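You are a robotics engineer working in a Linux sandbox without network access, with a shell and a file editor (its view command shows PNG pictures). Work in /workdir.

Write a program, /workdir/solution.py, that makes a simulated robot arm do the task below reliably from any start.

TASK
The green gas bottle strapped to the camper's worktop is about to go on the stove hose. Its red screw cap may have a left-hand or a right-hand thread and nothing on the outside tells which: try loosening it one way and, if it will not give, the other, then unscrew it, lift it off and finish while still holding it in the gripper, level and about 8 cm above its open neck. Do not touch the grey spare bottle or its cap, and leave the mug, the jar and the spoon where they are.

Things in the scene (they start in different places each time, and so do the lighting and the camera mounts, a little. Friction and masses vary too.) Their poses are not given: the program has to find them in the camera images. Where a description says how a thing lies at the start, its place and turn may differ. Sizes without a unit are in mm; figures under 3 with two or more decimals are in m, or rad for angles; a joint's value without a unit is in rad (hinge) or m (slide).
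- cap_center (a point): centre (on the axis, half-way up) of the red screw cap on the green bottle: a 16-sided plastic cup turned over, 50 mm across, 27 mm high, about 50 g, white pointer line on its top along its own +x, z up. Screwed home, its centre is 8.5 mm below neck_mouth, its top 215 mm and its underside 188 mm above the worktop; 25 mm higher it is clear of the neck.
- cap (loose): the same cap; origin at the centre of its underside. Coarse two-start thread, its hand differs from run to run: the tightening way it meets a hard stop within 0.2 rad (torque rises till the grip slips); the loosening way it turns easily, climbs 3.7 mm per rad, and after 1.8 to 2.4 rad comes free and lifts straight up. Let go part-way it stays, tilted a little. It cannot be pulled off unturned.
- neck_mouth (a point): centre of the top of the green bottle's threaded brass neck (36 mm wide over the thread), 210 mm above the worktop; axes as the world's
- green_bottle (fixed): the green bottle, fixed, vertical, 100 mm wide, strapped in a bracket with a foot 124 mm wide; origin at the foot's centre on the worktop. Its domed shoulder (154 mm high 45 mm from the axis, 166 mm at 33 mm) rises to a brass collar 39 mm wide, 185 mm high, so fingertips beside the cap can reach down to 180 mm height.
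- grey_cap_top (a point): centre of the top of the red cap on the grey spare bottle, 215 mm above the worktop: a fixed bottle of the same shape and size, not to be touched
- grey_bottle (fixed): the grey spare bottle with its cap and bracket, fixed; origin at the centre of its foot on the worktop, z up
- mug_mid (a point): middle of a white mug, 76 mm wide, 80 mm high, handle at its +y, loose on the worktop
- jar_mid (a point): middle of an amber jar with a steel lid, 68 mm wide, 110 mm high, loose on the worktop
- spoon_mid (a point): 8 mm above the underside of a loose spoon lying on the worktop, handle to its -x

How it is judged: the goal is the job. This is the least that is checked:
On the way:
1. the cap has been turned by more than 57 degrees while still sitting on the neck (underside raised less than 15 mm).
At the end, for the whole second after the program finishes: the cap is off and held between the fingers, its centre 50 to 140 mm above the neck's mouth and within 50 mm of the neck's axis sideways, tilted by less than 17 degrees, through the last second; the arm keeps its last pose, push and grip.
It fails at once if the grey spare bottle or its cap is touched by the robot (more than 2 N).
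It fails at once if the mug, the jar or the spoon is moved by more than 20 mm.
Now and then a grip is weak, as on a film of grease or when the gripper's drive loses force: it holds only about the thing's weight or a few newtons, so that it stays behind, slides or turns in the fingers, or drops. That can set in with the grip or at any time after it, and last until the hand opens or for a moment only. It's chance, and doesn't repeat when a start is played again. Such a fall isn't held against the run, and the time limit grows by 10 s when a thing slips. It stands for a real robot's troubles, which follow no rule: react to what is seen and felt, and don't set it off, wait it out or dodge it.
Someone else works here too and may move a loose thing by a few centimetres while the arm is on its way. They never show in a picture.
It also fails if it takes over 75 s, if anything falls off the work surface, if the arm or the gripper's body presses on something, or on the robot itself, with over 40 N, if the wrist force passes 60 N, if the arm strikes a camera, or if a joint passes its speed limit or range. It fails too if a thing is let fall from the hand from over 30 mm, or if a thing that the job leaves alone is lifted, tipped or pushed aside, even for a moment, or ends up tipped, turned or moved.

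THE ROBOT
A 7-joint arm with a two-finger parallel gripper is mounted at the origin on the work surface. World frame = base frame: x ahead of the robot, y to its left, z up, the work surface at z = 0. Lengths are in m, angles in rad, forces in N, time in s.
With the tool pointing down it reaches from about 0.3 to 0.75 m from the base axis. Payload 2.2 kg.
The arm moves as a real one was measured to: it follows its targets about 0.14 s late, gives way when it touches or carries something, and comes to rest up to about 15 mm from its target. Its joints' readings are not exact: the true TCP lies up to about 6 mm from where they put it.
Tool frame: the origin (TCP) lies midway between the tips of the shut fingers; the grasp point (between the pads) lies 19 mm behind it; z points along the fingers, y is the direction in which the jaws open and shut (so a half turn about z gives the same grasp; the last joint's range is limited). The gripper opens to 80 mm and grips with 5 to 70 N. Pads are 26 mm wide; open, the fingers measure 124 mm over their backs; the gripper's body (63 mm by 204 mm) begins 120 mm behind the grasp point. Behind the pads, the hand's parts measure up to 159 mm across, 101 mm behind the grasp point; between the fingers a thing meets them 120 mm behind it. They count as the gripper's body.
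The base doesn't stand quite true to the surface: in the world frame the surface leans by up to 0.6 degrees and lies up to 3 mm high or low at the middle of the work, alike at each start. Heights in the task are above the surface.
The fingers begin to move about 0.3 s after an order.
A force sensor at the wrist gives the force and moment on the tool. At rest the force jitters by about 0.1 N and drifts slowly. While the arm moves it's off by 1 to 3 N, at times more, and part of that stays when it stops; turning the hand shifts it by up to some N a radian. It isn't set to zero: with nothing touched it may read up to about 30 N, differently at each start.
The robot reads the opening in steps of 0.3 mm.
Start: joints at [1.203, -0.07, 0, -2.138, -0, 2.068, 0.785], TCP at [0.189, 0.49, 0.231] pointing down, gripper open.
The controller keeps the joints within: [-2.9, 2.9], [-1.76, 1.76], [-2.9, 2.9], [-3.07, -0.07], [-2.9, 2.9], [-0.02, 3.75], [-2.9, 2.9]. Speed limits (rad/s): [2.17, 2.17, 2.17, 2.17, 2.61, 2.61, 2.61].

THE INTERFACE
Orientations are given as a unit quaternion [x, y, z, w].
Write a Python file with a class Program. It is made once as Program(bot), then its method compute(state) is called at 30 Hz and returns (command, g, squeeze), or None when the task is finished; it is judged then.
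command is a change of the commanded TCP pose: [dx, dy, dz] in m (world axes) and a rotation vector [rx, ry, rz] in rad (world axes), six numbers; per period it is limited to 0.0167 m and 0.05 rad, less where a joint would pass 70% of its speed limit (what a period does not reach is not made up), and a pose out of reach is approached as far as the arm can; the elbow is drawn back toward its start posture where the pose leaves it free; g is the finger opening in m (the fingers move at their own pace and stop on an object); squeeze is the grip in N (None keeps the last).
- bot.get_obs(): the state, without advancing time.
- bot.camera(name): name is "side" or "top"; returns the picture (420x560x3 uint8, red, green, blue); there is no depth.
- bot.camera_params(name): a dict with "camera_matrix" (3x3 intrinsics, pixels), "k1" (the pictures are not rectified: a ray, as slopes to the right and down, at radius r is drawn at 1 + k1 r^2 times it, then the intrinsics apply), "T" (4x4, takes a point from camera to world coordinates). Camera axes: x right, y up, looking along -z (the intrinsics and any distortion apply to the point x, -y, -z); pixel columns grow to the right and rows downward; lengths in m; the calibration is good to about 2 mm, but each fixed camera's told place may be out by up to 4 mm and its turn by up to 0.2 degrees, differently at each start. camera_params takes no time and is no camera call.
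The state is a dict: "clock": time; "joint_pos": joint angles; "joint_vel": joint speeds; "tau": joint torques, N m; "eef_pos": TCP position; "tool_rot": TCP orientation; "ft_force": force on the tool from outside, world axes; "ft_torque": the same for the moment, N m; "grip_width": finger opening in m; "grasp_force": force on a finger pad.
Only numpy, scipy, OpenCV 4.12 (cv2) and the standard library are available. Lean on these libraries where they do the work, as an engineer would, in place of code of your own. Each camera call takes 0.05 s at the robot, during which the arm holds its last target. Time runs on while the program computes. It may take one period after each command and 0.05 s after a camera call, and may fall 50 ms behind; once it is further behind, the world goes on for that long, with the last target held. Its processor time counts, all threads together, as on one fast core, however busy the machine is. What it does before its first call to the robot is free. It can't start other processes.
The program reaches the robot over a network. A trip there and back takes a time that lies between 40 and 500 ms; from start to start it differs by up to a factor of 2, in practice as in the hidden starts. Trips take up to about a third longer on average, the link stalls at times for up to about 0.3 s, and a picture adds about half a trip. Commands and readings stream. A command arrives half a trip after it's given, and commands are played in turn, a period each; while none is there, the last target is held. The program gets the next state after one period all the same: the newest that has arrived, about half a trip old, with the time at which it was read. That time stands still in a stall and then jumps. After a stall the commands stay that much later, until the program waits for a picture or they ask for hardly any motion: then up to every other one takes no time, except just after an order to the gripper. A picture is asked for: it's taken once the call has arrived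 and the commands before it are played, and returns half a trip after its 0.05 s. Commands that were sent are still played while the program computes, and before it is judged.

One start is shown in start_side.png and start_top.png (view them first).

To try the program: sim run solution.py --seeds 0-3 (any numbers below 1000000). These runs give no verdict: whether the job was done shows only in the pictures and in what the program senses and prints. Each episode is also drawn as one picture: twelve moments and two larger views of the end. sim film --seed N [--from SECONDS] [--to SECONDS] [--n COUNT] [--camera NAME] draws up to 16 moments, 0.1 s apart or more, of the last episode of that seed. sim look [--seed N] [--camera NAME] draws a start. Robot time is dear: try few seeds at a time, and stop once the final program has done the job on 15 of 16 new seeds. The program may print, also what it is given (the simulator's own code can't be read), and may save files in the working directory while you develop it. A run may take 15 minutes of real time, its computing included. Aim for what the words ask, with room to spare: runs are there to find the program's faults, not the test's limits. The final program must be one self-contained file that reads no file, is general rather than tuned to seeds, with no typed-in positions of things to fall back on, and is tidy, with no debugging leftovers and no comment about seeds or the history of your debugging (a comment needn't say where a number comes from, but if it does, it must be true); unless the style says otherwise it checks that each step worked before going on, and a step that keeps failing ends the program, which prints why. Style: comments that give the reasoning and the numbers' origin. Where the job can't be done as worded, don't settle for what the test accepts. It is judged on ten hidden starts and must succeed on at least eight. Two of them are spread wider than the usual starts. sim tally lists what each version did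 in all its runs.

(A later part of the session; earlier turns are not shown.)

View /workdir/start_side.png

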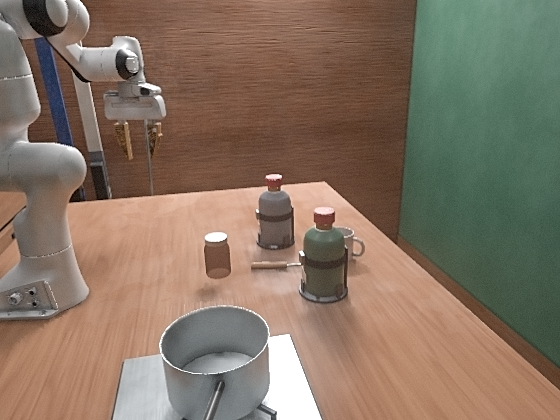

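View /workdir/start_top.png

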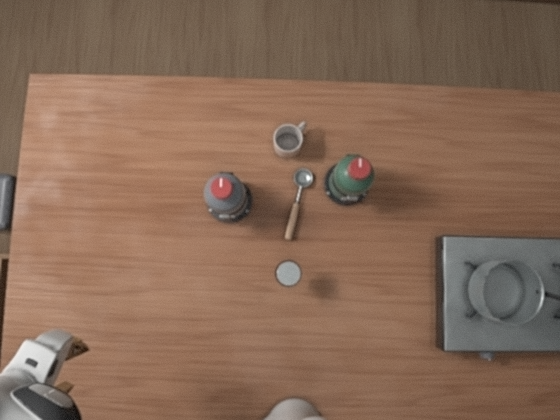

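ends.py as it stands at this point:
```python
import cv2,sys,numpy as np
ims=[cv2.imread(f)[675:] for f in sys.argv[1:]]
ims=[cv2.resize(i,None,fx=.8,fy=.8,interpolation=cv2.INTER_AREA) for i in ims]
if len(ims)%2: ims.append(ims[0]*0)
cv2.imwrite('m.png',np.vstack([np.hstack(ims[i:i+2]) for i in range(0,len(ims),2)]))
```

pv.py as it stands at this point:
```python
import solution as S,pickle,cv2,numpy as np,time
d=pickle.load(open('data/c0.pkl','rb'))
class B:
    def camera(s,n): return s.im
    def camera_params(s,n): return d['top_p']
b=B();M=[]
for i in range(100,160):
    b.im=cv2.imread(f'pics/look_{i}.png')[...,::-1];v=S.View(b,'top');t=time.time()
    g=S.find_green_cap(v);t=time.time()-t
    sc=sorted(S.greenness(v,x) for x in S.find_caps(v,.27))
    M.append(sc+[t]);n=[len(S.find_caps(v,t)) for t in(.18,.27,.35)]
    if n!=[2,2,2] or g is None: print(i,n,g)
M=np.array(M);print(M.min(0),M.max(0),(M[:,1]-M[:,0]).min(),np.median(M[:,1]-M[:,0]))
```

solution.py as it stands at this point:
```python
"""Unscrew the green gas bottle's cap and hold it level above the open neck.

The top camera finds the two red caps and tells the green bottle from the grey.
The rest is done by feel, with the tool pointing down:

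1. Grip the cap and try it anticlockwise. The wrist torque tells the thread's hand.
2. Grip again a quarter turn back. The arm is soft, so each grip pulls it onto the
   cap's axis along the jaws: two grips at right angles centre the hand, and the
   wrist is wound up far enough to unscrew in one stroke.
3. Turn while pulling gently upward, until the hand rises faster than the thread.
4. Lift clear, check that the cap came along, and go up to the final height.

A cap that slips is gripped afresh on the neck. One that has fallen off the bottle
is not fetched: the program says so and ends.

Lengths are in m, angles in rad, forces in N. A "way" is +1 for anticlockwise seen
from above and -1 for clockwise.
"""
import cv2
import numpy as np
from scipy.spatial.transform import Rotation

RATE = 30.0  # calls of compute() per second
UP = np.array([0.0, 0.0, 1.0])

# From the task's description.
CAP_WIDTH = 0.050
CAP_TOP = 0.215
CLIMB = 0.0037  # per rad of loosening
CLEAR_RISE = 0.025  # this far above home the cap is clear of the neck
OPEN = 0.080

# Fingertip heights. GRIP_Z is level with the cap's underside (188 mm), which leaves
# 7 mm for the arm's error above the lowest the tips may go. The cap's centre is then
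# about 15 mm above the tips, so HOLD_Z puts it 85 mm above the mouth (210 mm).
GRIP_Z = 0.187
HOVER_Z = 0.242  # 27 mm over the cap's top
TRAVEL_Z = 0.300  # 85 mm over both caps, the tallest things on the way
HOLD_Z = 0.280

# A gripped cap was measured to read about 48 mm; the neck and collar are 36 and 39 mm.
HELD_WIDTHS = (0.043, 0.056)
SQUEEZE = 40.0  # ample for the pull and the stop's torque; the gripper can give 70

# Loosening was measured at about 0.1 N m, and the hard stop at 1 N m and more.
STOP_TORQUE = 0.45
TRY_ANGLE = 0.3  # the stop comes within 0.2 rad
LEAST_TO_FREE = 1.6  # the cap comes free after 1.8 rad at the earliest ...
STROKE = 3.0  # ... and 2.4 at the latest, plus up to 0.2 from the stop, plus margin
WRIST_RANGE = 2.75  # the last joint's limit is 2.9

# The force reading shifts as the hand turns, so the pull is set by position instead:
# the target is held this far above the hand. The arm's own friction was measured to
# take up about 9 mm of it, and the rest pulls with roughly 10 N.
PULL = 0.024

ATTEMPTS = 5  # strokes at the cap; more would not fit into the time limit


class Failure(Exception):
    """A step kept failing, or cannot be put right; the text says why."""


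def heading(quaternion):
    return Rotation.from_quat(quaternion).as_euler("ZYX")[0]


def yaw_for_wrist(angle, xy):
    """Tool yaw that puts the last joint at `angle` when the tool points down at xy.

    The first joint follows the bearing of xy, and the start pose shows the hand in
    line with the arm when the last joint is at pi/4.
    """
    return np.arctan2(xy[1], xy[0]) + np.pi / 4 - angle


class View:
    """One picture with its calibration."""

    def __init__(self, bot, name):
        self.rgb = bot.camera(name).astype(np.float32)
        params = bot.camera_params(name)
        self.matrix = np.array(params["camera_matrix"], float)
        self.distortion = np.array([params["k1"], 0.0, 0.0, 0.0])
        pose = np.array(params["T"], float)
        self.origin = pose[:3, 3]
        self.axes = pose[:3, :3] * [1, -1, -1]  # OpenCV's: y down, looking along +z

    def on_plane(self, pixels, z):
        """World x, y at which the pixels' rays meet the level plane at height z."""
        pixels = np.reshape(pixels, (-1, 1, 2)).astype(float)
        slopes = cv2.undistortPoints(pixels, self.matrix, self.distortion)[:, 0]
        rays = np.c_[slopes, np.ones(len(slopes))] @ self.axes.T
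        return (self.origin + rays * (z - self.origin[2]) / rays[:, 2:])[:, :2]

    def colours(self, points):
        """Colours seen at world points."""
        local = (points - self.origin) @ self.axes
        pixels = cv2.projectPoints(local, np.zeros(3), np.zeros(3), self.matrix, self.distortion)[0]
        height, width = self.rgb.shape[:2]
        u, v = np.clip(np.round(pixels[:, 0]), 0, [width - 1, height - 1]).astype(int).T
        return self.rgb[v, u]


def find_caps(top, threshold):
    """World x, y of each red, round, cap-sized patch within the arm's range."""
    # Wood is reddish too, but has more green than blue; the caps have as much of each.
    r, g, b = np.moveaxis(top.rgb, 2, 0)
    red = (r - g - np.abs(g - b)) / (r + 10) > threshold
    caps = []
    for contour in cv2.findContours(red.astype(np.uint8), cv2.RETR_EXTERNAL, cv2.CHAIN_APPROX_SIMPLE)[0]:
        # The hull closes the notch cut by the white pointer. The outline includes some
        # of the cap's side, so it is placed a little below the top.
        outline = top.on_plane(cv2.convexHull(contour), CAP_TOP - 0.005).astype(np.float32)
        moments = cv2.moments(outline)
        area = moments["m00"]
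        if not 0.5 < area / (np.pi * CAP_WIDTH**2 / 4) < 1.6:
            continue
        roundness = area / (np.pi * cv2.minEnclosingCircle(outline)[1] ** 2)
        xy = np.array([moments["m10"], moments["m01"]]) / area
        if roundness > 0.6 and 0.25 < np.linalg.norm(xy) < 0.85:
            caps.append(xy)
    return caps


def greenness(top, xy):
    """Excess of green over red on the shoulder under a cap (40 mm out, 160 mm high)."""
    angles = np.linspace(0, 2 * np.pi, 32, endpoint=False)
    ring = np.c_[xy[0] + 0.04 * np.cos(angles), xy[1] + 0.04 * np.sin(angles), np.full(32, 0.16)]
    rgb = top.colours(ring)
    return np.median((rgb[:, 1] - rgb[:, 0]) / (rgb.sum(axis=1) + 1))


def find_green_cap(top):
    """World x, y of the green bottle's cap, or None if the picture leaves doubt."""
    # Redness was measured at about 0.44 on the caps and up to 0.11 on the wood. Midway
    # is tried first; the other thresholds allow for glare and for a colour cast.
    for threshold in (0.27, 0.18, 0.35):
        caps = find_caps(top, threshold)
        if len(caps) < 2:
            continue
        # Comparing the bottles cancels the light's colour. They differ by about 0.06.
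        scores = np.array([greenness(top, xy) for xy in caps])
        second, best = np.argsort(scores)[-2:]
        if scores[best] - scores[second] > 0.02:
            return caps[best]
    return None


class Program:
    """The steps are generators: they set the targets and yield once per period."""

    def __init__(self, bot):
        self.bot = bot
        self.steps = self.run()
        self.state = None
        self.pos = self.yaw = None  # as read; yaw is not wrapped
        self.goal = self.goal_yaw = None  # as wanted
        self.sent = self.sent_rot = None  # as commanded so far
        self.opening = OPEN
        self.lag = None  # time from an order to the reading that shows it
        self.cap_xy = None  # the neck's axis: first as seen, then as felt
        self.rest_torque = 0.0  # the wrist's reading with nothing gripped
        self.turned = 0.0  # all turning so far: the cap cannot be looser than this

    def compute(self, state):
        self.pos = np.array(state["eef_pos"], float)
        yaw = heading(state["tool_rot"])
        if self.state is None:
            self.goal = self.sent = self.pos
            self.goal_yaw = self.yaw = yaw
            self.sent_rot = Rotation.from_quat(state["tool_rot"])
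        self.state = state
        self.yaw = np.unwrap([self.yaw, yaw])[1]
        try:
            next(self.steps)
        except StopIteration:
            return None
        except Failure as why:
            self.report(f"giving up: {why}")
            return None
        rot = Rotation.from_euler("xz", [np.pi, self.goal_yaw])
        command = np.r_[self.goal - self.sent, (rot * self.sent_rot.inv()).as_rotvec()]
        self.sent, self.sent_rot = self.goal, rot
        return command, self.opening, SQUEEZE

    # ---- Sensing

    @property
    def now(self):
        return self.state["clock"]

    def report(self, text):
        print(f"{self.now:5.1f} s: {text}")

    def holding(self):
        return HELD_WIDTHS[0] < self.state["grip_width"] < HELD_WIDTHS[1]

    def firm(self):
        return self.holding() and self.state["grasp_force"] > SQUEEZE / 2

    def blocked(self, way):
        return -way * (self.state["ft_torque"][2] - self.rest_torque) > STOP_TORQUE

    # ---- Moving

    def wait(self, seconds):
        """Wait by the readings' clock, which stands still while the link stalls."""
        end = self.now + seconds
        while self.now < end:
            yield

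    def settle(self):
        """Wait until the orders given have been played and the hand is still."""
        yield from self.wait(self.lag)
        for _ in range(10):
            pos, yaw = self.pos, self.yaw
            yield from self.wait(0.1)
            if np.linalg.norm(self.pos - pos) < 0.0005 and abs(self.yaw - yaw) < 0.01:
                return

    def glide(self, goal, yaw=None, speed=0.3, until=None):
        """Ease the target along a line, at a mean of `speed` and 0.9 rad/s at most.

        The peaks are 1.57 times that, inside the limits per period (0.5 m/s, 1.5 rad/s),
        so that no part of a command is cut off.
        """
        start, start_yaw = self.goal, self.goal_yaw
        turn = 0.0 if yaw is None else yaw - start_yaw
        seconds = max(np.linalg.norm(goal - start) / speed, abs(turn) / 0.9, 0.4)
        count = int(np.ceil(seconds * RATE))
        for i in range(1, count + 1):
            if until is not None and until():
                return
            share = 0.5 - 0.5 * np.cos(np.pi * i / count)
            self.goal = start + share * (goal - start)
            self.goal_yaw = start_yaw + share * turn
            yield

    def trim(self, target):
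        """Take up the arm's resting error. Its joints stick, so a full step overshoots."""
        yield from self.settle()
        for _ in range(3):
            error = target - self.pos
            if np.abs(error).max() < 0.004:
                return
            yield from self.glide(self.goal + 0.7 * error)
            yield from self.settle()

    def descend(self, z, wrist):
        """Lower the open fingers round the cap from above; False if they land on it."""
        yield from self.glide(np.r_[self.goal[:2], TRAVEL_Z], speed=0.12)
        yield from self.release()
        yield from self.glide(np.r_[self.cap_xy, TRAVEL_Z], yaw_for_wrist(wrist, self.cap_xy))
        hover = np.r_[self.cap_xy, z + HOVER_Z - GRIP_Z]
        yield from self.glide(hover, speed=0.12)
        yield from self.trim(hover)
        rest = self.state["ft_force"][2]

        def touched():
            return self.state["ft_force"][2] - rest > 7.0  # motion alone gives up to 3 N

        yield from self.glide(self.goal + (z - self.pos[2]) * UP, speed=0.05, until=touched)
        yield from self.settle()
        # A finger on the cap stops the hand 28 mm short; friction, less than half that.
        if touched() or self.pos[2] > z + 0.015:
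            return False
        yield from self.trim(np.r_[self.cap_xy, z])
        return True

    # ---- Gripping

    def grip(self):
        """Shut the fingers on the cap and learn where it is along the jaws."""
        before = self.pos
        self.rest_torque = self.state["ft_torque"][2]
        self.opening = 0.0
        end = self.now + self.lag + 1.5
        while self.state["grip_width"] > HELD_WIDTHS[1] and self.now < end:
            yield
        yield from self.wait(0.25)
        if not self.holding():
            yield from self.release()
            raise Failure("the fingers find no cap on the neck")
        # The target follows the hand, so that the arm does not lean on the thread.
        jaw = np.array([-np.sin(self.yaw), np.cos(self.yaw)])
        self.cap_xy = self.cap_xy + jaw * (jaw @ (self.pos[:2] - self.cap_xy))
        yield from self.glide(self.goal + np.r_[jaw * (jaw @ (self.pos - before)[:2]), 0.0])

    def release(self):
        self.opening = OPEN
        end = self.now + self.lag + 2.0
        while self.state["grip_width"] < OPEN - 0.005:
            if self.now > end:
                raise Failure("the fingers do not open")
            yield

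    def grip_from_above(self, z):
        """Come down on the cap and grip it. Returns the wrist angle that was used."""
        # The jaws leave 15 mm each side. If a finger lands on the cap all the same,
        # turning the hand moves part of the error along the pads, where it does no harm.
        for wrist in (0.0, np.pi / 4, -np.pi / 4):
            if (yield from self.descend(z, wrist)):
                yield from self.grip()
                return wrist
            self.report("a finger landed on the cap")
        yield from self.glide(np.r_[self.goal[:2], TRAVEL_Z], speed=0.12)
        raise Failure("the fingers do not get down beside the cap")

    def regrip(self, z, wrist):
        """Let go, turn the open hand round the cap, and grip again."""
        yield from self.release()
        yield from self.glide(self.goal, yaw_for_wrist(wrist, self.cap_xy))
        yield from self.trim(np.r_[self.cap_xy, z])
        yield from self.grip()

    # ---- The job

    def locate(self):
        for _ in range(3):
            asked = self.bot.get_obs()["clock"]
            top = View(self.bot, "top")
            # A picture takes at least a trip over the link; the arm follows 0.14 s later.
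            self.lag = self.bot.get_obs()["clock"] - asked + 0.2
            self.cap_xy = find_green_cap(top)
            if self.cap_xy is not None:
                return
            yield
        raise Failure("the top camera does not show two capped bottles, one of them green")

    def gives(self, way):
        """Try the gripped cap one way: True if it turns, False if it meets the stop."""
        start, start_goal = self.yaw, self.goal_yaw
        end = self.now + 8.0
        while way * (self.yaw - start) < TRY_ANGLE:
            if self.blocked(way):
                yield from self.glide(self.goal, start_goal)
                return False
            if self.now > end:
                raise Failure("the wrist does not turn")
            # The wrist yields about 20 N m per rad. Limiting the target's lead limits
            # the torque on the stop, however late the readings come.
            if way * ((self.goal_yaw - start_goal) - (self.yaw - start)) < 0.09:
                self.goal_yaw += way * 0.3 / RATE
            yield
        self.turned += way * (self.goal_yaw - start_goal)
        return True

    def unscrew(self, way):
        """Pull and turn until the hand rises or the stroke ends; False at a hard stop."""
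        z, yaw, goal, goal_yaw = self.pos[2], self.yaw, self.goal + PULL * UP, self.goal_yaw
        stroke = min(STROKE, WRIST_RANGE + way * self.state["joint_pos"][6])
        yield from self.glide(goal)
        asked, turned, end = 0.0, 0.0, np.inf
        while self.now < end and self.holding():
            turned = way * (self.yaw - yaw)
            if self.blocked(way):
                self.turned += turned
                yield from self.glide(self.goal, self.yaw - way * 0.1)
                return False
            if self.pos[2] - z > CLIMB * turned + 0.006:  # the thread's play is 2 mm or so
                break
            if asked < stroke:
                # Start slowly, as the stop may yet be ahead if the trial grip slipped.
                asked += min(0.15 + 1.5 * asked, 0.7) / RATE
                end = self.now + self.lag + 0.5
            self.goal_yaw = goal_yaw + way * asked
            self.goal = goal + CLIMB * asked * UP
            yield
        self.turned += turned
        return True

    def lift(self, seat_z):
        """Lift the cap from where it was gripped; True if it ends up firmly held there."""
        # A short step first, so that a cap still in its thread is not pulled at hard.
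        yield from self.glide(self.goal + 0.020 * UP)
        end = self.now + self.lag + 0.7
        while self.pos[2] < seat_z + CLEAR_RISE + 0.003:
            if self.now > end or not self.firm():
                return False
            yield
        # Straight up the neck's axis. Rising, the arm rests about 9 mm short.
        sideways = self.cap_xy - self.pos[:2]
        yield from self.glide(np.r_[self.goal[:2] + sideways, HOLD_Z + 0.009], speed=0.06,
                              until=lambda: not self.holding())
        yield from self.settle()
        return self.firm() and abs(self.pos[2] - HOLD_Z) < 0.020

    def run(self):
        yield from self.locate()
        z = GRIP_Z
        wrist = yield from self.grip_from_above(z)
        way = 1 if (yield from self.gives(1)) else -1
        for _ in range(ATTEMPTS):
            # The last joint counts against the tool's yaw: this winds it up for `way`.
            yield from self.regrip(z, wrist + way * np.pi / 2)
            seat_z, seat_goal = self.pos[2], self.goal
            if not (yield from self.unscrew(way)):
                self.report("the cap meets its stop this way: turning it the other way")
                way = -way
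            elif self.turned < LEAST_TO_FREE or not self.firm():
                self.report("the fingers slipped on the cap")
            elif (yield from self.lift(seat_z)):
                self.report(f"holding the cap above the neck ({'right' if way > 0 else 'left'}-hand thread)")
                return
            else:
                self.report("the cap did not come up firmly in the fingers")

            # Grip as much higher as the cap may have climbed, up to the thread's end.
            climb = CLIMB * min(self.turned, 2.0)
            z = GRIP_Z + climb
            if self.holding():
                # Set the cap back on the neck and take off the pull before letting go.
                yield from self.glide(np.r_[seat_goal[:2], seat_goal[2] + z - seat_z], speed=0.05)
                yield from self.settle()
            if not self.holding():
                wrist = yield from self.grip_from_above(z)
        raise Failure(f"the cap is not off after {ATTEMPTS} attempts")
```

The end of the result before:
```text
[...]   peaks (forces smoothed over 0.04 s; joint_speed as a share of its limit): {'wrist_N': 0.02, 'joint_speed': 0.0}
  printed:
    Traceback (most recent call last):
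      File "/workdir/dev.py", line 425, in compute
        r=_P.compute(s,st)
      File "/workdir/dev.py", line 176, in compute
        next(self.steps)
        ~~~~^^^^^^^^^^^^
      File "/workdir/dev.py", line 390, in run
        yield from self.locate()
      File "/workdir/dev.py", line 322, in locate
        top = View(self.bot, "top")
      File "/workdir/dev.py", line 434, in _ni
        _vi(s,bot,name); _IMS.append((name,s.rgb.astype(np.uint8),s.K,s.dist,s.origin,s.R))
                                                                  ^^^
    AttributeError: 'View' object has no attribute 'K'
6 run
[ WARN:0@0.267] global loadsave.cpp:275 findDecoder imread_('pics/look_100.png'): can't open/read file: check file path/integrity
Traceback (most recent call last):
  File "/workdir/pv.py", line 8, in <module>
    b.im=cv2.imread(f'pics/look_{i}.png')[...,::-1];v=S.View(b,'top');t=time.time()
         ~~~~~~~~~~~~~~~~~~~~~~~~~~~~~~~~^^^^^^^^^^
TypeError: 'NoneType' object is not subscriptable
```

```bash
cd /workdir; sed -i 's/s.K,s.dist,s.origin,s.R/s.matrix,s.distortion,s.origin,s.axes/' wrap.txt; wc -l solution.py; ls pics | tr '\n' ' '; sim look --seed 100 --camera top; cat solution.py wrap.txt > dev.py; sim run dev.py --seeds 10-15
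```

```text
418 solution.py
film_10_1.png film_10_2.png film_14_0.png film_14_1.png film_14_2.png film_14_3.png film_20_4.png film_20_5.png film_20_6.png film_20_7.png film_20_8.png film_20_9.png look_1.png look_10.png look_11.png look_12.png look_13.png look_14.png look_15.png look_16.png look_17.png look_18.png look_19.png look_2.png look_20.png look_21.png look_22.png look_23.png look_24.png look_25.png look_26.png look_27.png look_28.png look_29.png look_3.png look_30.png look_31.png look_32.png look_33.png look_34.png look_35.png look_36.png look_37.png look_38.png look_39.png look_4.png look_40.png look_41.png look_42.png look_43.png look_44.png look_45.png look_46.png look_47.png look_48.png look_49.png look_5.png look_50.png look_51.png look_52.png look_53.png look_54.png look_55.png look_56.png look_57.png look_58.png look_59.png look_6.png look_60.png look_61.png look_62.png look_63.png look_64.png look_65.png look_66.png look_67.png look_68.png look_69.png look_7.png look_70.png look_71.png look_72.png look_73.png look_74.png look_75.png look_8.png look_9.png picture: /workdir/pics/look_76.png
seed 10: ran (24.08 s)
  peaks (forces smoothed over 0.04 s; joint_speed as a share of its limit): {'wrist_N': 11.82, 'joint_speed': 0.51}
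  printed:
     22.6 s: holding the cap above the neck (left-hand thread)
    data/r_609_229.pkl
seed 11: ran (21.92 s)
  peaks (forces smoothed over 0.04 s; joint_speed as a share of its limit): {'wrist_N': 12.69, 'joint_speed': 0.52}
  printed:
     20.4 s: holding the cap above the neck (left-hand thread)
    data/r_451_293.pkl
seed 12: ran (26.65 s)
  peaks (forces smoothed over 0.04 s; joint_speed as a share of its limit): {'wrist_N': 9.3, 'joint_speed': 0.52}
  printed:
     15.2 s: the fingers slipped on the cap
     25.2 s: holding the cap above the neck (right-hand thread)
    data/r_399_222.pkl
seed 13: ran (23.98 s)
  peaks (forces smoothed over 0.04 s; joint_speed as a share of its limit): {'wrist_N': 12.31, 'joint_speed': 0.53}
  printed:
     22.2 s: holding the cap above the neck (right-hand thread)
    data/r_406_233.pkl
seed 14: ran (27.54 s)
  peaks (forces smoothed over 0.04 s; joint_speed as a share of its limit): {'wrist_N': 9.53, 'joint_speed': 0.53}
  printed:
     26.0 s: holding the cap above the neck (right-hand thread)
    data/r_606_139.pkl
seed 15: ran (23.13 s)
  peaks (forces smoothed over 0.04 s; joint_speed as a share of its limit): {'wrist_N': 11.83, 'joint_speed': 0.52}
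  printed:
     21.6 s: holding the cap above the neck (left-hand thread)
    data/r_530_228.pkl
seed 10 drawn, picture: /workdir/pics/film_32_10.png
seed 11 drawn, picture: /workdir/pics/film_32_11.png
seed 12 drawn, picture: /workdir/pics/film_32_12.png
seed 13 drawn, picture: /workdir/pics/film_32_13.png
seed 14 drawn, picture: /workdir/pics/film_32_14.png
seed 15 drawn, picture: /workdir/pics/film_32_15.png
6 run
```

```bash
cd /workdir; sed -i 's/range(100,160)/range(16,76)/' pv.py; python3 pv.py; python3 pl.py data/r_399_222.pkl 8; cp m.png m1.png; python3 ends.py pics/film_32_*.png
```

View /workdir/m1.png

View /workdir/m.png

```text
54 [2, 2, 2] None
[-0.03315607 -0.01827737  0.00162315] [0.00364583 0.07744201 0.00774169] 0.003988210111856461 0.054619142320007086
```

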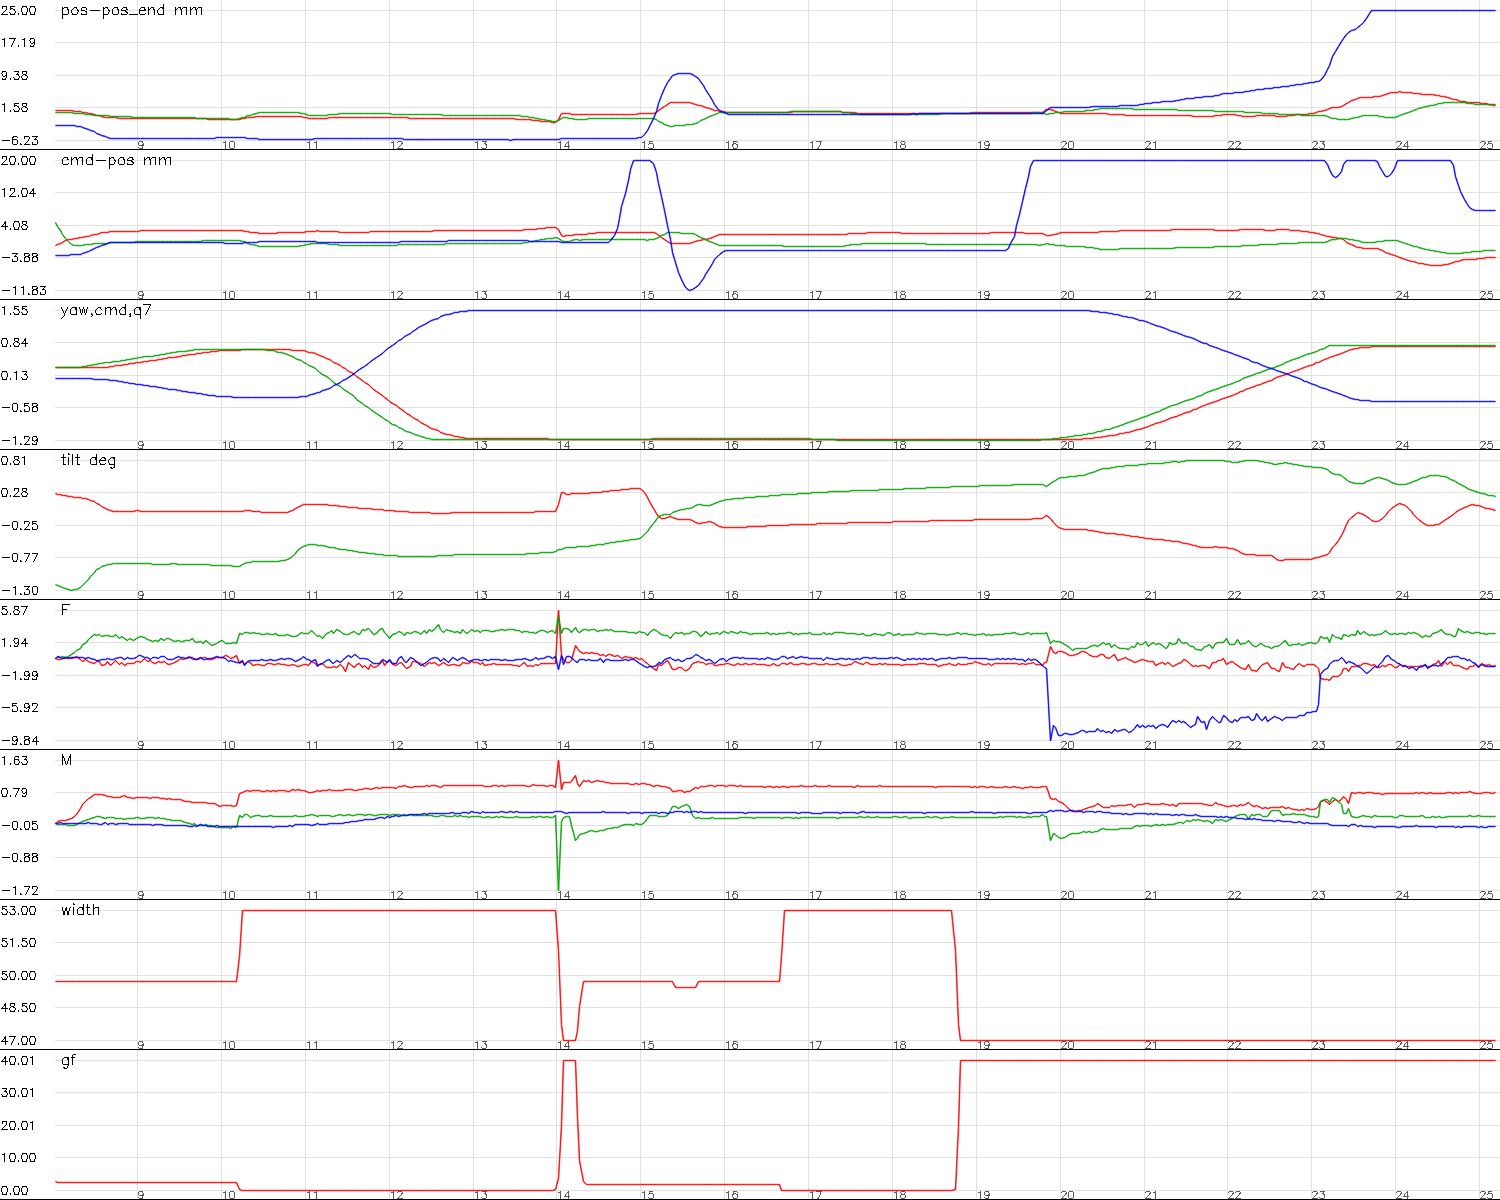

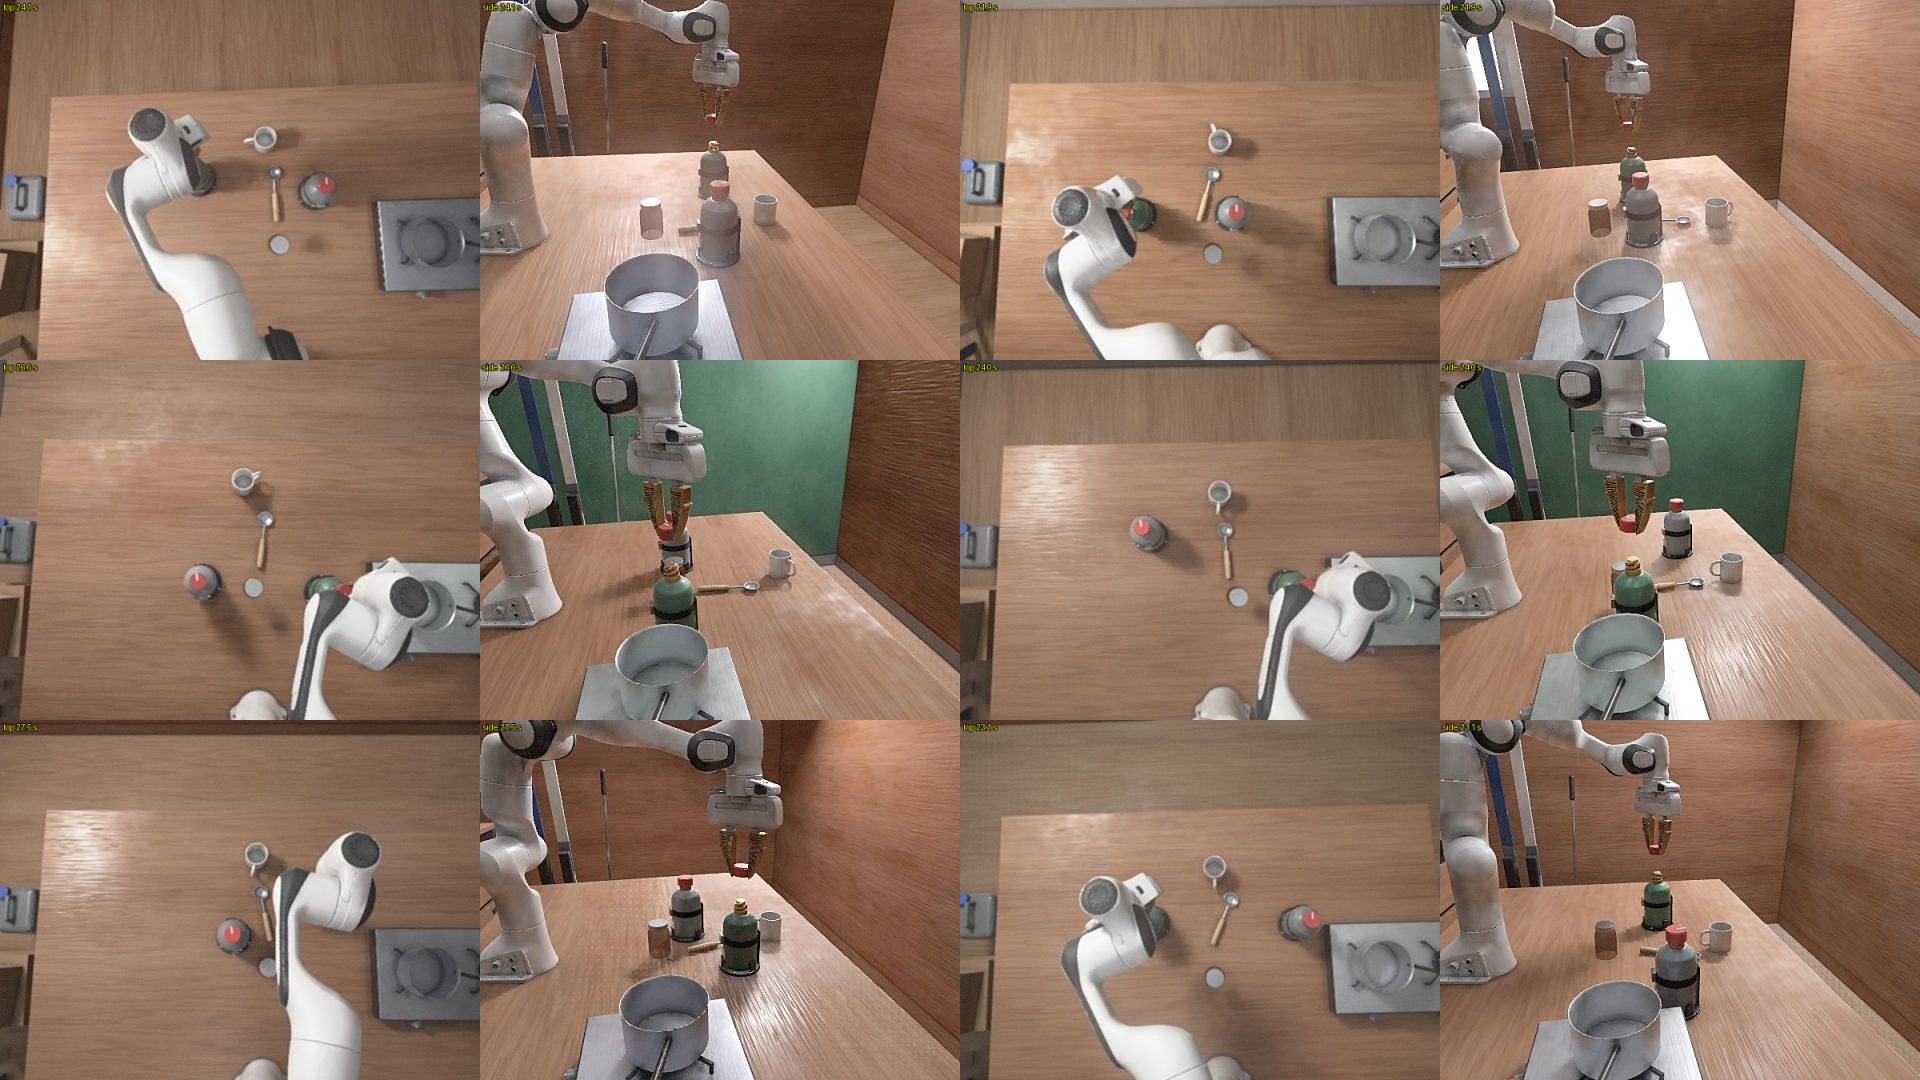

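```bash
cd /workdir; cat > q.py <<'E'
import solution as S,pickle,cv2,numpy as np,glob
d=pickle.load(open('data/c0.pkl','rb'))
class B:
    def camera(s,n): return s.im
    def camera_params(s,n): return d['top_p']
b=B();M=[]
ang=np.linspace(0,2*np.pi,32,endpoint=False)
for i in list(range(4,76)):
    b.im=cv2.imread(f'pics/look_{i}.png')[...,::-1];v=S.View(b,'top')
    cs=sorted(S.find_caps(v,.27),key=lambda x:S.greenness(v,x))
    r=[]
    for xy in cs:
        c=v.colours(np.c_[xy[0]+.04*np.cos(ang),xy[1]+.04*np.sin(ang),ang*0+.16]);r.append(np.median(c,0))
    M.append((S.greenness(v,cs[1])-S.greenness(v,cs[0]),i,r,cs))
M.sort(key=lambda m:m[0])
for m in M[:8]:print(m)
cv2.imwrite('m.png',np.hstack([cv2.resize(cv2.imread(f'pics/look_{m[1]}.png')[100:320,120:460],None,fx=2,fy=2) for m in M[:3]]))
for f in glob.glob('data/r_*'):
    L=pickle.load(open(f,'rb'))[0]
    if L[-1]['grasp_force']<10: L=L[:-200]
    mz=np.array([l['ft_torque'][2] for l in L]);g=np.array([l['grasp_force'] for l in L])
    k=np.where(g<1)[0][-1];print(f,(mz[k:]-mz[k]).min().round(2),(mz[k:]-mz[k]).max().round(2),np.abs(mz-mz[0]).max().round(2),L[-1]['eef_pos'].round(4),L[-1]['grip_width'])
E
python3 q.py
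```

View /workdir/m.png

```text
(np.float32(0.00398821), 54, [array([137.5, 127. , 125.5], dtype=float32), array([123.5, 126.5, 111. ], dtype=float32)], [array([ 0.56545356, -0.08398438]), array([0.53378661, 0.34086825])])
(np.float32(0.0085506905), 38, [array([127. , 108. , 106.5], dtype=float32), array([94., 91., 76.], dtype=float32)], [array([ 0.58813781, -0.19707539]), array([0.58821724, 0.14692575])])
(np.float32(0.019725773), 52, [array([137.5, 119. , 115. ], dtype=float32), array([100. , 104. ,  86.5], dtype=float32)], [array([ 0.49567756, -0.22715351]), array([0.546723  , 0.05584314])])
(np.float32(0.02113431), 62, [array([111. , 103. , 101.5], dtype=float32), array([86. , 93.5, 77.5], dtype=float32)], [array([ 0.51561785, -0.18855504]), array([0.50897289, 0.29285481])])
(np.float32(0.023667894), 49, [array([155., 127., 126.], dtype=float32), array([119.5, 116. , 101. ], dtype=float32)], [array([ 0.58049005, -0.27013159]), array([0.62253748, 0.1690948 ])])
(np.float32(0.024457771), 15, [array([121.5, 106.5, 103.5], dtype=float32), array([ 95.5, 107.5,  92. ], dtype=float32)], [array([ 0.49779058, -0.24487658]), array([0.50095999, 0.24835345])])
(np.float32(0.02764576), 69, [array([117.5, 111. , 109. ], dtype=float32), array([87. , 96.5, 82.5], dtype=float32)], [array([ 0.38733287, -0.13827848]), array([0.46952282, 0.18460595])])
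(np.float32(0.02869284), 10, [array([119. , 105. , 102.5], dtype=float32), array([ 98.5, 104. ,  89. ], dtype=float32)], [array([ 0.5418064 , -0.17304039]), array([0.58955907, 0.23046742])])
data/r_396_198.pkl -0.05 0.06 0.13 [ 0.3987 -0.1991  0.1934] 0.047712000000000004
data/r_609_229.pkl -0.22 0.08 0.79 [0.6078 0.2344 0.2811] 0.047712000000000004
data/r_486_217.pkl -0.1 0.05 1.01 [ 0.4914 -0.228   0.2749] 0.047712000000000004
data/r_610_194.pkl -0.05 0.04 0.84 [0.6152 0.1898 0.1918] 0.047712000000000004
data/r_536_361.pkl -0.02 0.04 0.04 [0.5373 0.3619 0.1899] 0.047712000000000004
data/r_453_196.pkl -0.03 0.15 0.97 [ 0.4543 -0.2017  0.193 ] 0.047712000000000004
data/r_498_253.pkl -0.04 0.04 0.99 [0.5057 0.2511 0.274 ] 0.047712000000000004
data/r_622_265.pkl -0.04 0.04 0.07 [0.628  0.2608 0.272 ] 0.047428000000000005
data/r_530_228.pkl -0.05 0.09 0.93 [0.5317 0.2277 0.2813] 0.047712000000000004
data/r_399_222.pkl -0.38 0.06 0.48 [ 0.4016 -0.2201  0.2814] 0.046576000000000006
data/r_505_281.pkl -0.06 0.03 0.07 [ 0.5083 -0.2813  0.2728] 0.047428000000000005
data/r_451_293.pkl -0.04 0.12 0.97 [0.4526 0.2934 0.2807] 0.047428000000000005
data/r_406_233.pkl -0.25 0.04 0.18 [ 0.4093 -0.2312  0.2791] 0.047428000000000005
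data/r_432_147.pkl -0.05 0.25 0.4 [ 0.4339 -0.1503  0.1955] 0.047712000000000004
data/r_480_128.pkl -0.16 0.04 1.04 [0.4834 0.1294 0.1926] 0.047712000000000004
data/r_606_139.pkl -0.09 0.04 0.08 [ 0.6065 -0.1435  0.281 ] 0.047712000000000004
```

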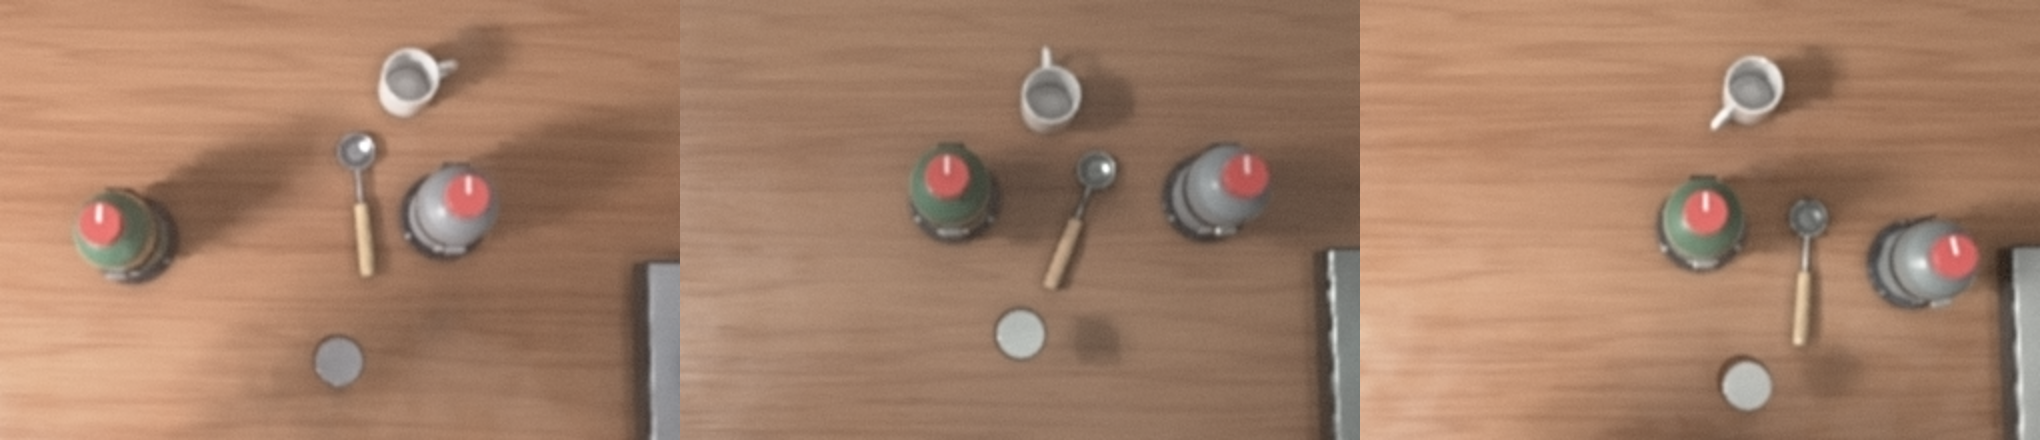

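```bash
cd /workdir; cat > q2.py <<'E'
exec(open('q.py').read().split('ang=')[0])
ang=np.linspace(0,2*np.pi,32,endpoint=False);out=[]
for i in (54,38,52):
    b.im=cv2.imread(f'pics/look_{i}.png')[...,::-1];v=S.View(b,'top')
    for xy in S.find_caps(v,.27):
        P=np.c_[xy[0]+.04*np.cos(ang),xy[1]+.04*np.sin(ang),ang*0+.16]
        px=cv2.projectPoints((P-v.origin)@v.axes,np.zeros(3),np.zeros(3),v.matrix,v.distortion)[0][:,0]
        u=px.mean(0).astype(int);cr=cv2.resize(b.im[u[1]-30:u[1]+30,u[0]-30:u[0]+30],None,fx=5,fy=5,interpolation=0)
        for q in px: cv2.circle(cr,tuple(((q-u+30.5)*5).astype(int).tolist()),2,(255,255,0))
        out.append(cr)
cv2.imwrite('m.png',np.hstack(out)[...,::-1])
E
python3 q2.py
```

View /workdir/m.png

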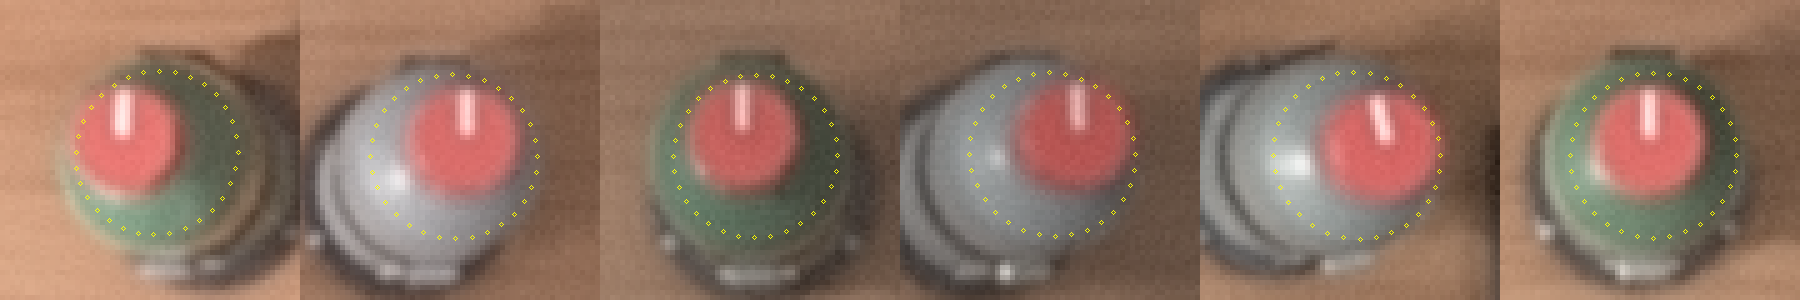

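```bash
cd /workdir; python3 - <<'E'
s=open('solution.py').read()
def rep(a,b):
    global s
    assert s.count(a)==1,a
    s=s.replace(a,b)
rep('''    """Excess of green over red on the shoulder under a cap (40 mm out, 160 mm high)."""
    angles = np.linspace(0, 2 * np.pi, 32, endpoint=False)
    ring = np.c_[xy[0] + 0.04 * np.cos(angles), xy[1] + 0.04 * np.sin(angles), np.full(32, 0.16)]
    rgb = top.colours(ring)
    return np.median((rgb[:, 1] - rgb[:, 0]) / (rgb.sum(axis=1) + 1))
''','''    """How green the shoulder under a cap is, on a ring 40 mm out and 160 mm high."""
    angles = np.linspace(0, 2 * np.pi, 64, endpoint=False)
    ring = np.c_[xy[0] + 0.04 * np.cos(angles), xy[1] + 0.04 * np.sin(angles), np.full(64, 0.16)]
    r, g, b = top.colours(ring).T
    # The cap hides or tints up to half of the ring, so only the greenest part counts.
    return np.percentile((2 * g - r - b) / (r + g + b + 1), 80)
''')
rep("They differ by about 0.06.","They differ by about 0.15.")
rep("scores[second] > 0.02","scores[second] > 0.04")
rep('''# Loosening was measured at about 0.1 N m, and the hard stop at 1 N m and more.
STOP_TORQUE = 0.45
''','''# Loosening was measured at about 0.1 N m, and the hard stop at 0.8 N m and more.
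STOP_TORQUE = 0.4
TORQUE_DRIFT = 0.3  # per rad that the hand turns; the zero was seen to shift by up to 0.2
''')
rep('''        self.rest_torque = 0.0  # the wrist's reading with nothing gripped
''','''        self.rest_torque = self.rest_yaw = None  # read just before the fingers shut
''')
rep('''        self.rest_torque = self.state["ft_torque"][2]
''','''        self.rest_torque, self.rest_yaw = self.state["ft_torque"][2], self.yaw
''')
rep('''        return -way * (self.state["ft_torque"][2] - self.rest_torque) > STOP_TORQUE
''','''        limit = STOP_TORQUE + TORQUE_DRIFT * abs(self.yaw - self.rest_yaw)
        return -way * (self.state["ft_torque"][2] - self.rest_torque) > limit
''')
rep('''        while self.now < end and self.holding():
            turned''','''        while self.now < end and self.firm():
            turned''')
rep('''"""Pull and turn until the hand rises or the stroke ends; False at a hard stop."""''','''"""Pull and turn until the hand rises, the grip fades or the stroke ends.

        Returns False if the cap meets its hard stop instead.
        """''')
rep('''        way = 1 if (yield from self.gives(1)) else -1
''','''        way = yield from self.find_way(wrist)
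''')
rep('''    def unscrew(self, way):
''','''    def find_way(self, wrist):
        """The loosening way. Anticlockwise is tried first, as for a common thread."""
        for _ in range(ATTEMPTS):
            if not (yield from self.gives(1)):
                return -1
            if self.firm():
                return 1
            # Slack fingers turn easily either way, which says nothing about the thread.
            self.report("the grip was weak while trying the cap")
            yield from self.regrip(GRIP_Z, wrist)
        raise Failure("the gripper does not hold the cap firmly")

    def unscrew(self, way):
''')
rep("        while way * (self.yaw - start) < TRY_ANGLE:","        while way * (self.yaw - start) < TRY_ANGLE and self.firm():")
rep('''"""Try the gripped cap one way: True if it turns, False if it meets the stop."""''','''"""Try the cap one way: False if it meets the stop, True if it or the grip gives."""''')
rep("ATTEMPTS = 5  # strokes at the cap; more would not fit into the time limit","ATTEMPTS = 5  # at a step that fails; a repeat takes up to 10 s of the 75")
open('solution.py','w').write(s)
E
sed -i 's/range(16,76)/range(4,77)/' pv.py; python3 pv.py
# fault injection (development only)
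cat > inj.txt <<'E'
_Q=Program
class Program(_Q):
    def compute(s,st):
        r=_Q.compute(s,st)
        if r is None: return r
        d=s.__dict__
        if 'mode' not in d: s.mode=MODE; s.on=False; s.done=False; s.n=0
        if not s.done and not s.on and s.opening==0 and s.holding():
            if s.mode=='drop' and s.pos[2]>0.245 or s.mode=='low' and s.pos[2]>0.204 or s.mode=='late' and s.turned<1 and abs(s.yaw-s.rest_yaw)>1.2:
                s.on=True; s.report('INJECT '+s.mode)
        if s.on:
            s.n+=1
            if s.opening>0 or s.n>18: s.on=False; s.done=True
            else: return r[0],0.0515,r[2]
        return r
    def firm(s):
        return s.holding() if MODE=='late' else _Q.firm(s)
    def find_way(s,w):
        way=yield from _Q.find_way(s,w)
        return -way if MODE=='wrong' else way
    def lift(s,z):
        if MODE=='back' and not s.done:
            yield from _Q.lift(s,z); s.done=True; return False
        return (yield from _Q.lift(s,z))
    def locate(s):
        yield from _Q.locate(s)
        if MODE=='off':
            y=yaw_for_wrist(0,s.cap_xy); s.cap_xy=s.cap_xy+0.019*np.array([-np.sin(y),np.cos(y)])
E
mk(){ (cat solution.py wrap.txt; echo "MODE='$1'"; cat inj.txt) > dev_$1.py; }
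for m in drop low late wrong back off; do mk $m; done
sim run dev_wrong.py --seeds 20-21; sim run dev_late.py --seeds 22-23; sim run dev_back.py --seeds 24-25; sim run dev_off.py --seeds 26-27; sim run dev_drop.py --seeds 28-31;  sim run dev_low.py --seeds 32-33
```

```text
[-0.01507786  0.08562262  0.00203395] [0.01458603 0.15994683 0.00563836] 0.07899925578385592 0.12625861633569002
seed 20: ran (33.55 s)
  peaks (forces smoothed over 0.04 s; joint_speed as a share of its limit): {'wrist_N': 14.89, 'joint_speed': 0.53}
  printed:
      8.4 s: the grip was weak while trying the cap
     19.2 s: the cap meets its stop this way: turning it the other way
     32.1 s: holding the cap above the neck (right-hand thread)
    data/r_417_212.pkl
seed 21: ran (32.77 s)
  peaks (forces smoothed over 0.04 s; joint_speed as a share of its limit): {'wrist_N': 13.62, 'joint_speed': 0.54}
  printed:
     17.5 s: the cap meets its stop this way: turning it the other way
     31.3 s: holding the cap above the neck (right-hand thread)
    data/r_550_159.pkl
seed 20 drawn, picture: /workdir/pics/film_34_20.png
seed 21 drawn, picture: /workdir/pics/film_34_21.png
2 run
seed 22: ran (34.04 s)
  peaks (forces smoothed over 0.04 s; joint_speed as a share of its limit): {'wrist_N': 14.68, 'joint_speed': 0.53}
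  printed:
     19.1 s: INJECT late
     21.5 s: the cap did not come up firmly in the fingers
     32.5 s: holding the cap above the neck (left-hand thread)
    data/r_484_224.pkl
seed 23: ran (24.71 s)
  peaks (forces smoothed over 0.04 s; joint_speed as a share of its limit): {'wrist_N': 9.82, 'joint_speed': 0.52}
  printed:
     20.3 s: INJECT late
     23.1 s: holding the cap above the neck (left-hand thread)
    data/r_537_277.pkl
seed 22 drawn, picture: /workdir/pics/film_36_22.png
seed 23 drawn, picture: /workdir/pics/film_36_23.png
2 run
seed 24: ran (33.22 s)
  peaks (forces smoothed over 0.04 s; joint_speed as a share of its limit): {'wrist_N': 14.06, 'joint_speed': 0.52}
  printed:
     20.4 s: the cap did not come up firmly in the fingers
     31.8 s: holding the cap above the neck (right-hand thread)
    data/r_434_114.pkl
seed 25: ran (52.51 s)
  peaks (forces smoothed over 0.04 s; joint_speed as a share of its limit): {'wrist_N': 13.4, 'joint_speed': 0.53}
  printed:
      8.7 s: the grip was weak while trying the cap
     26.1 s: the cap did not come up firmly in the fingers
     38.1 s: the fingers slipped on the cap
     50.9 s: holding the cap above the neck (right-hand thread)
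    data/r_471_014.pkl
seed 24 drawn, picture: /workdir/pics/film_38_24.png
seed 25 drawn, picture: /workdir/pics/film_38_25.png
2 run
seed 26: ran (27.22 s)
  peaks (forces smoothed over 0.04 s; joint_speed as a share of its limit): {'wrist_N': 18.14, 'joint_speed': 0.52}
  printed:
      5.2 s: a finger landed on the cap
     25.7 s: holding the cap above the neck (left-hand thread)
    data/r_435_183.pkl
seed 27: ran (24.05 s)
  peaks (forces smoothed over 0.04 s; joint_speed as a share of its limit): {'wrist_N': 13.0, 'joint_speed': 0.53}
  printed:
     22.5 s: holding the cap above the neck (right-hand thread)
    data/r_520_142.pkl
seed 26 drawn, picture: /workdir/pics/film_40_26.png
seed 27 drawn, picture: /workdir/pics/film_40_27.png
2 run
seed 28: ran (46.92 s)
  peaks (forces smoothed over 0.04 s; joint_speed as a share of its limit): {'wrist_N': 14.41, 'joint_speed': 0.53}
  printed:
     21.4 s: INJECT drop
     22.1 s: the cap did not come up firmly in the fingers
     45.4 s: holding the cap above the neck (right-hand thread)
    data/r_487_346.pkl
seed 29: ran (21.04 s)
  peaks (forces smoothed over 0.04 s; joint_speed as a share of its limit): {'wrist_N': 13.56, 'joint_speed': 0.52}
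  printed:
     18.7 s: INJECT drop
     19.4 s: holding the cap above the neck (left-hand thread)
    data/r_366_235.pkl
seed 30: ran (38.11 s)
  peaks (forces smoothed over 0.04 s; joint_speed as a share of its limit): {'wrist_N': 20.34, 'joint_speed': 0.53}
  printed:
     17.8 s: INJECT drop
     18.5 s: the cap did not come up firmly in the fingers
     36.6 s: holding the cap above the neck (right-hand thread)
    data/r_393_300.pkl
seed 31: ran (39.78 s)
  peaks (forces smoothed over 0.04 s; joint_speed as a share of its limit): {'wrist_N': 11.67, 'joint_speed': 0.52}
  printed:
     23.9 s: INJECT drop
     24.6 s: the cap did not come up firmly in the fingers
     38.2 s: giving up: the fingers find no cap on the neck
    data/r_574_253.pkl
seed 28 drawn, picture: /workdir/pics/film_44_28.png
seed 29 drawn, picture: /workdir/pics/film_44_29.png
seed 30 drawn, picture: /workdir/pics/film_44_30.png
seed 31 drawn, picture: /workdir/pics/film_44_31.png
4 run
seed 32: ran (30.64 s)
  peaks (forces smoothed over 0.04 s; joint_speed as a share of its limit): {'wrist_N': 11.72, 'joint_speed': 0.53}
  printed:
     19.2 s: INJECT low
     21.1 s: the cap did not come up firmly in the fingers
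     29.0 s: giving up: the fingers find no cap on the neck
    data/r_519_175.pkl
seed 33: ran (41.29 s)
  peaks (forces smoothed over 0.04 s; joint_speed as a share of its limit): {'wrist_N': 9.17, 'joint_speed': 0.53}
  printed:
     11.9 s: the grip was weak while trying the cap
     27.4 s: INJECT low
     29.2 s: the cap did not come up firmly in the fingers
     39.8 s: giving up: the fingers find no cap on the neck
    data/r_603_162.pkl
seed 32 drawn, picture: /workdir/pics/film_46_32.png
seed 33 drawn, picture: /workdir/pics/film_46_33.png
2 run
```

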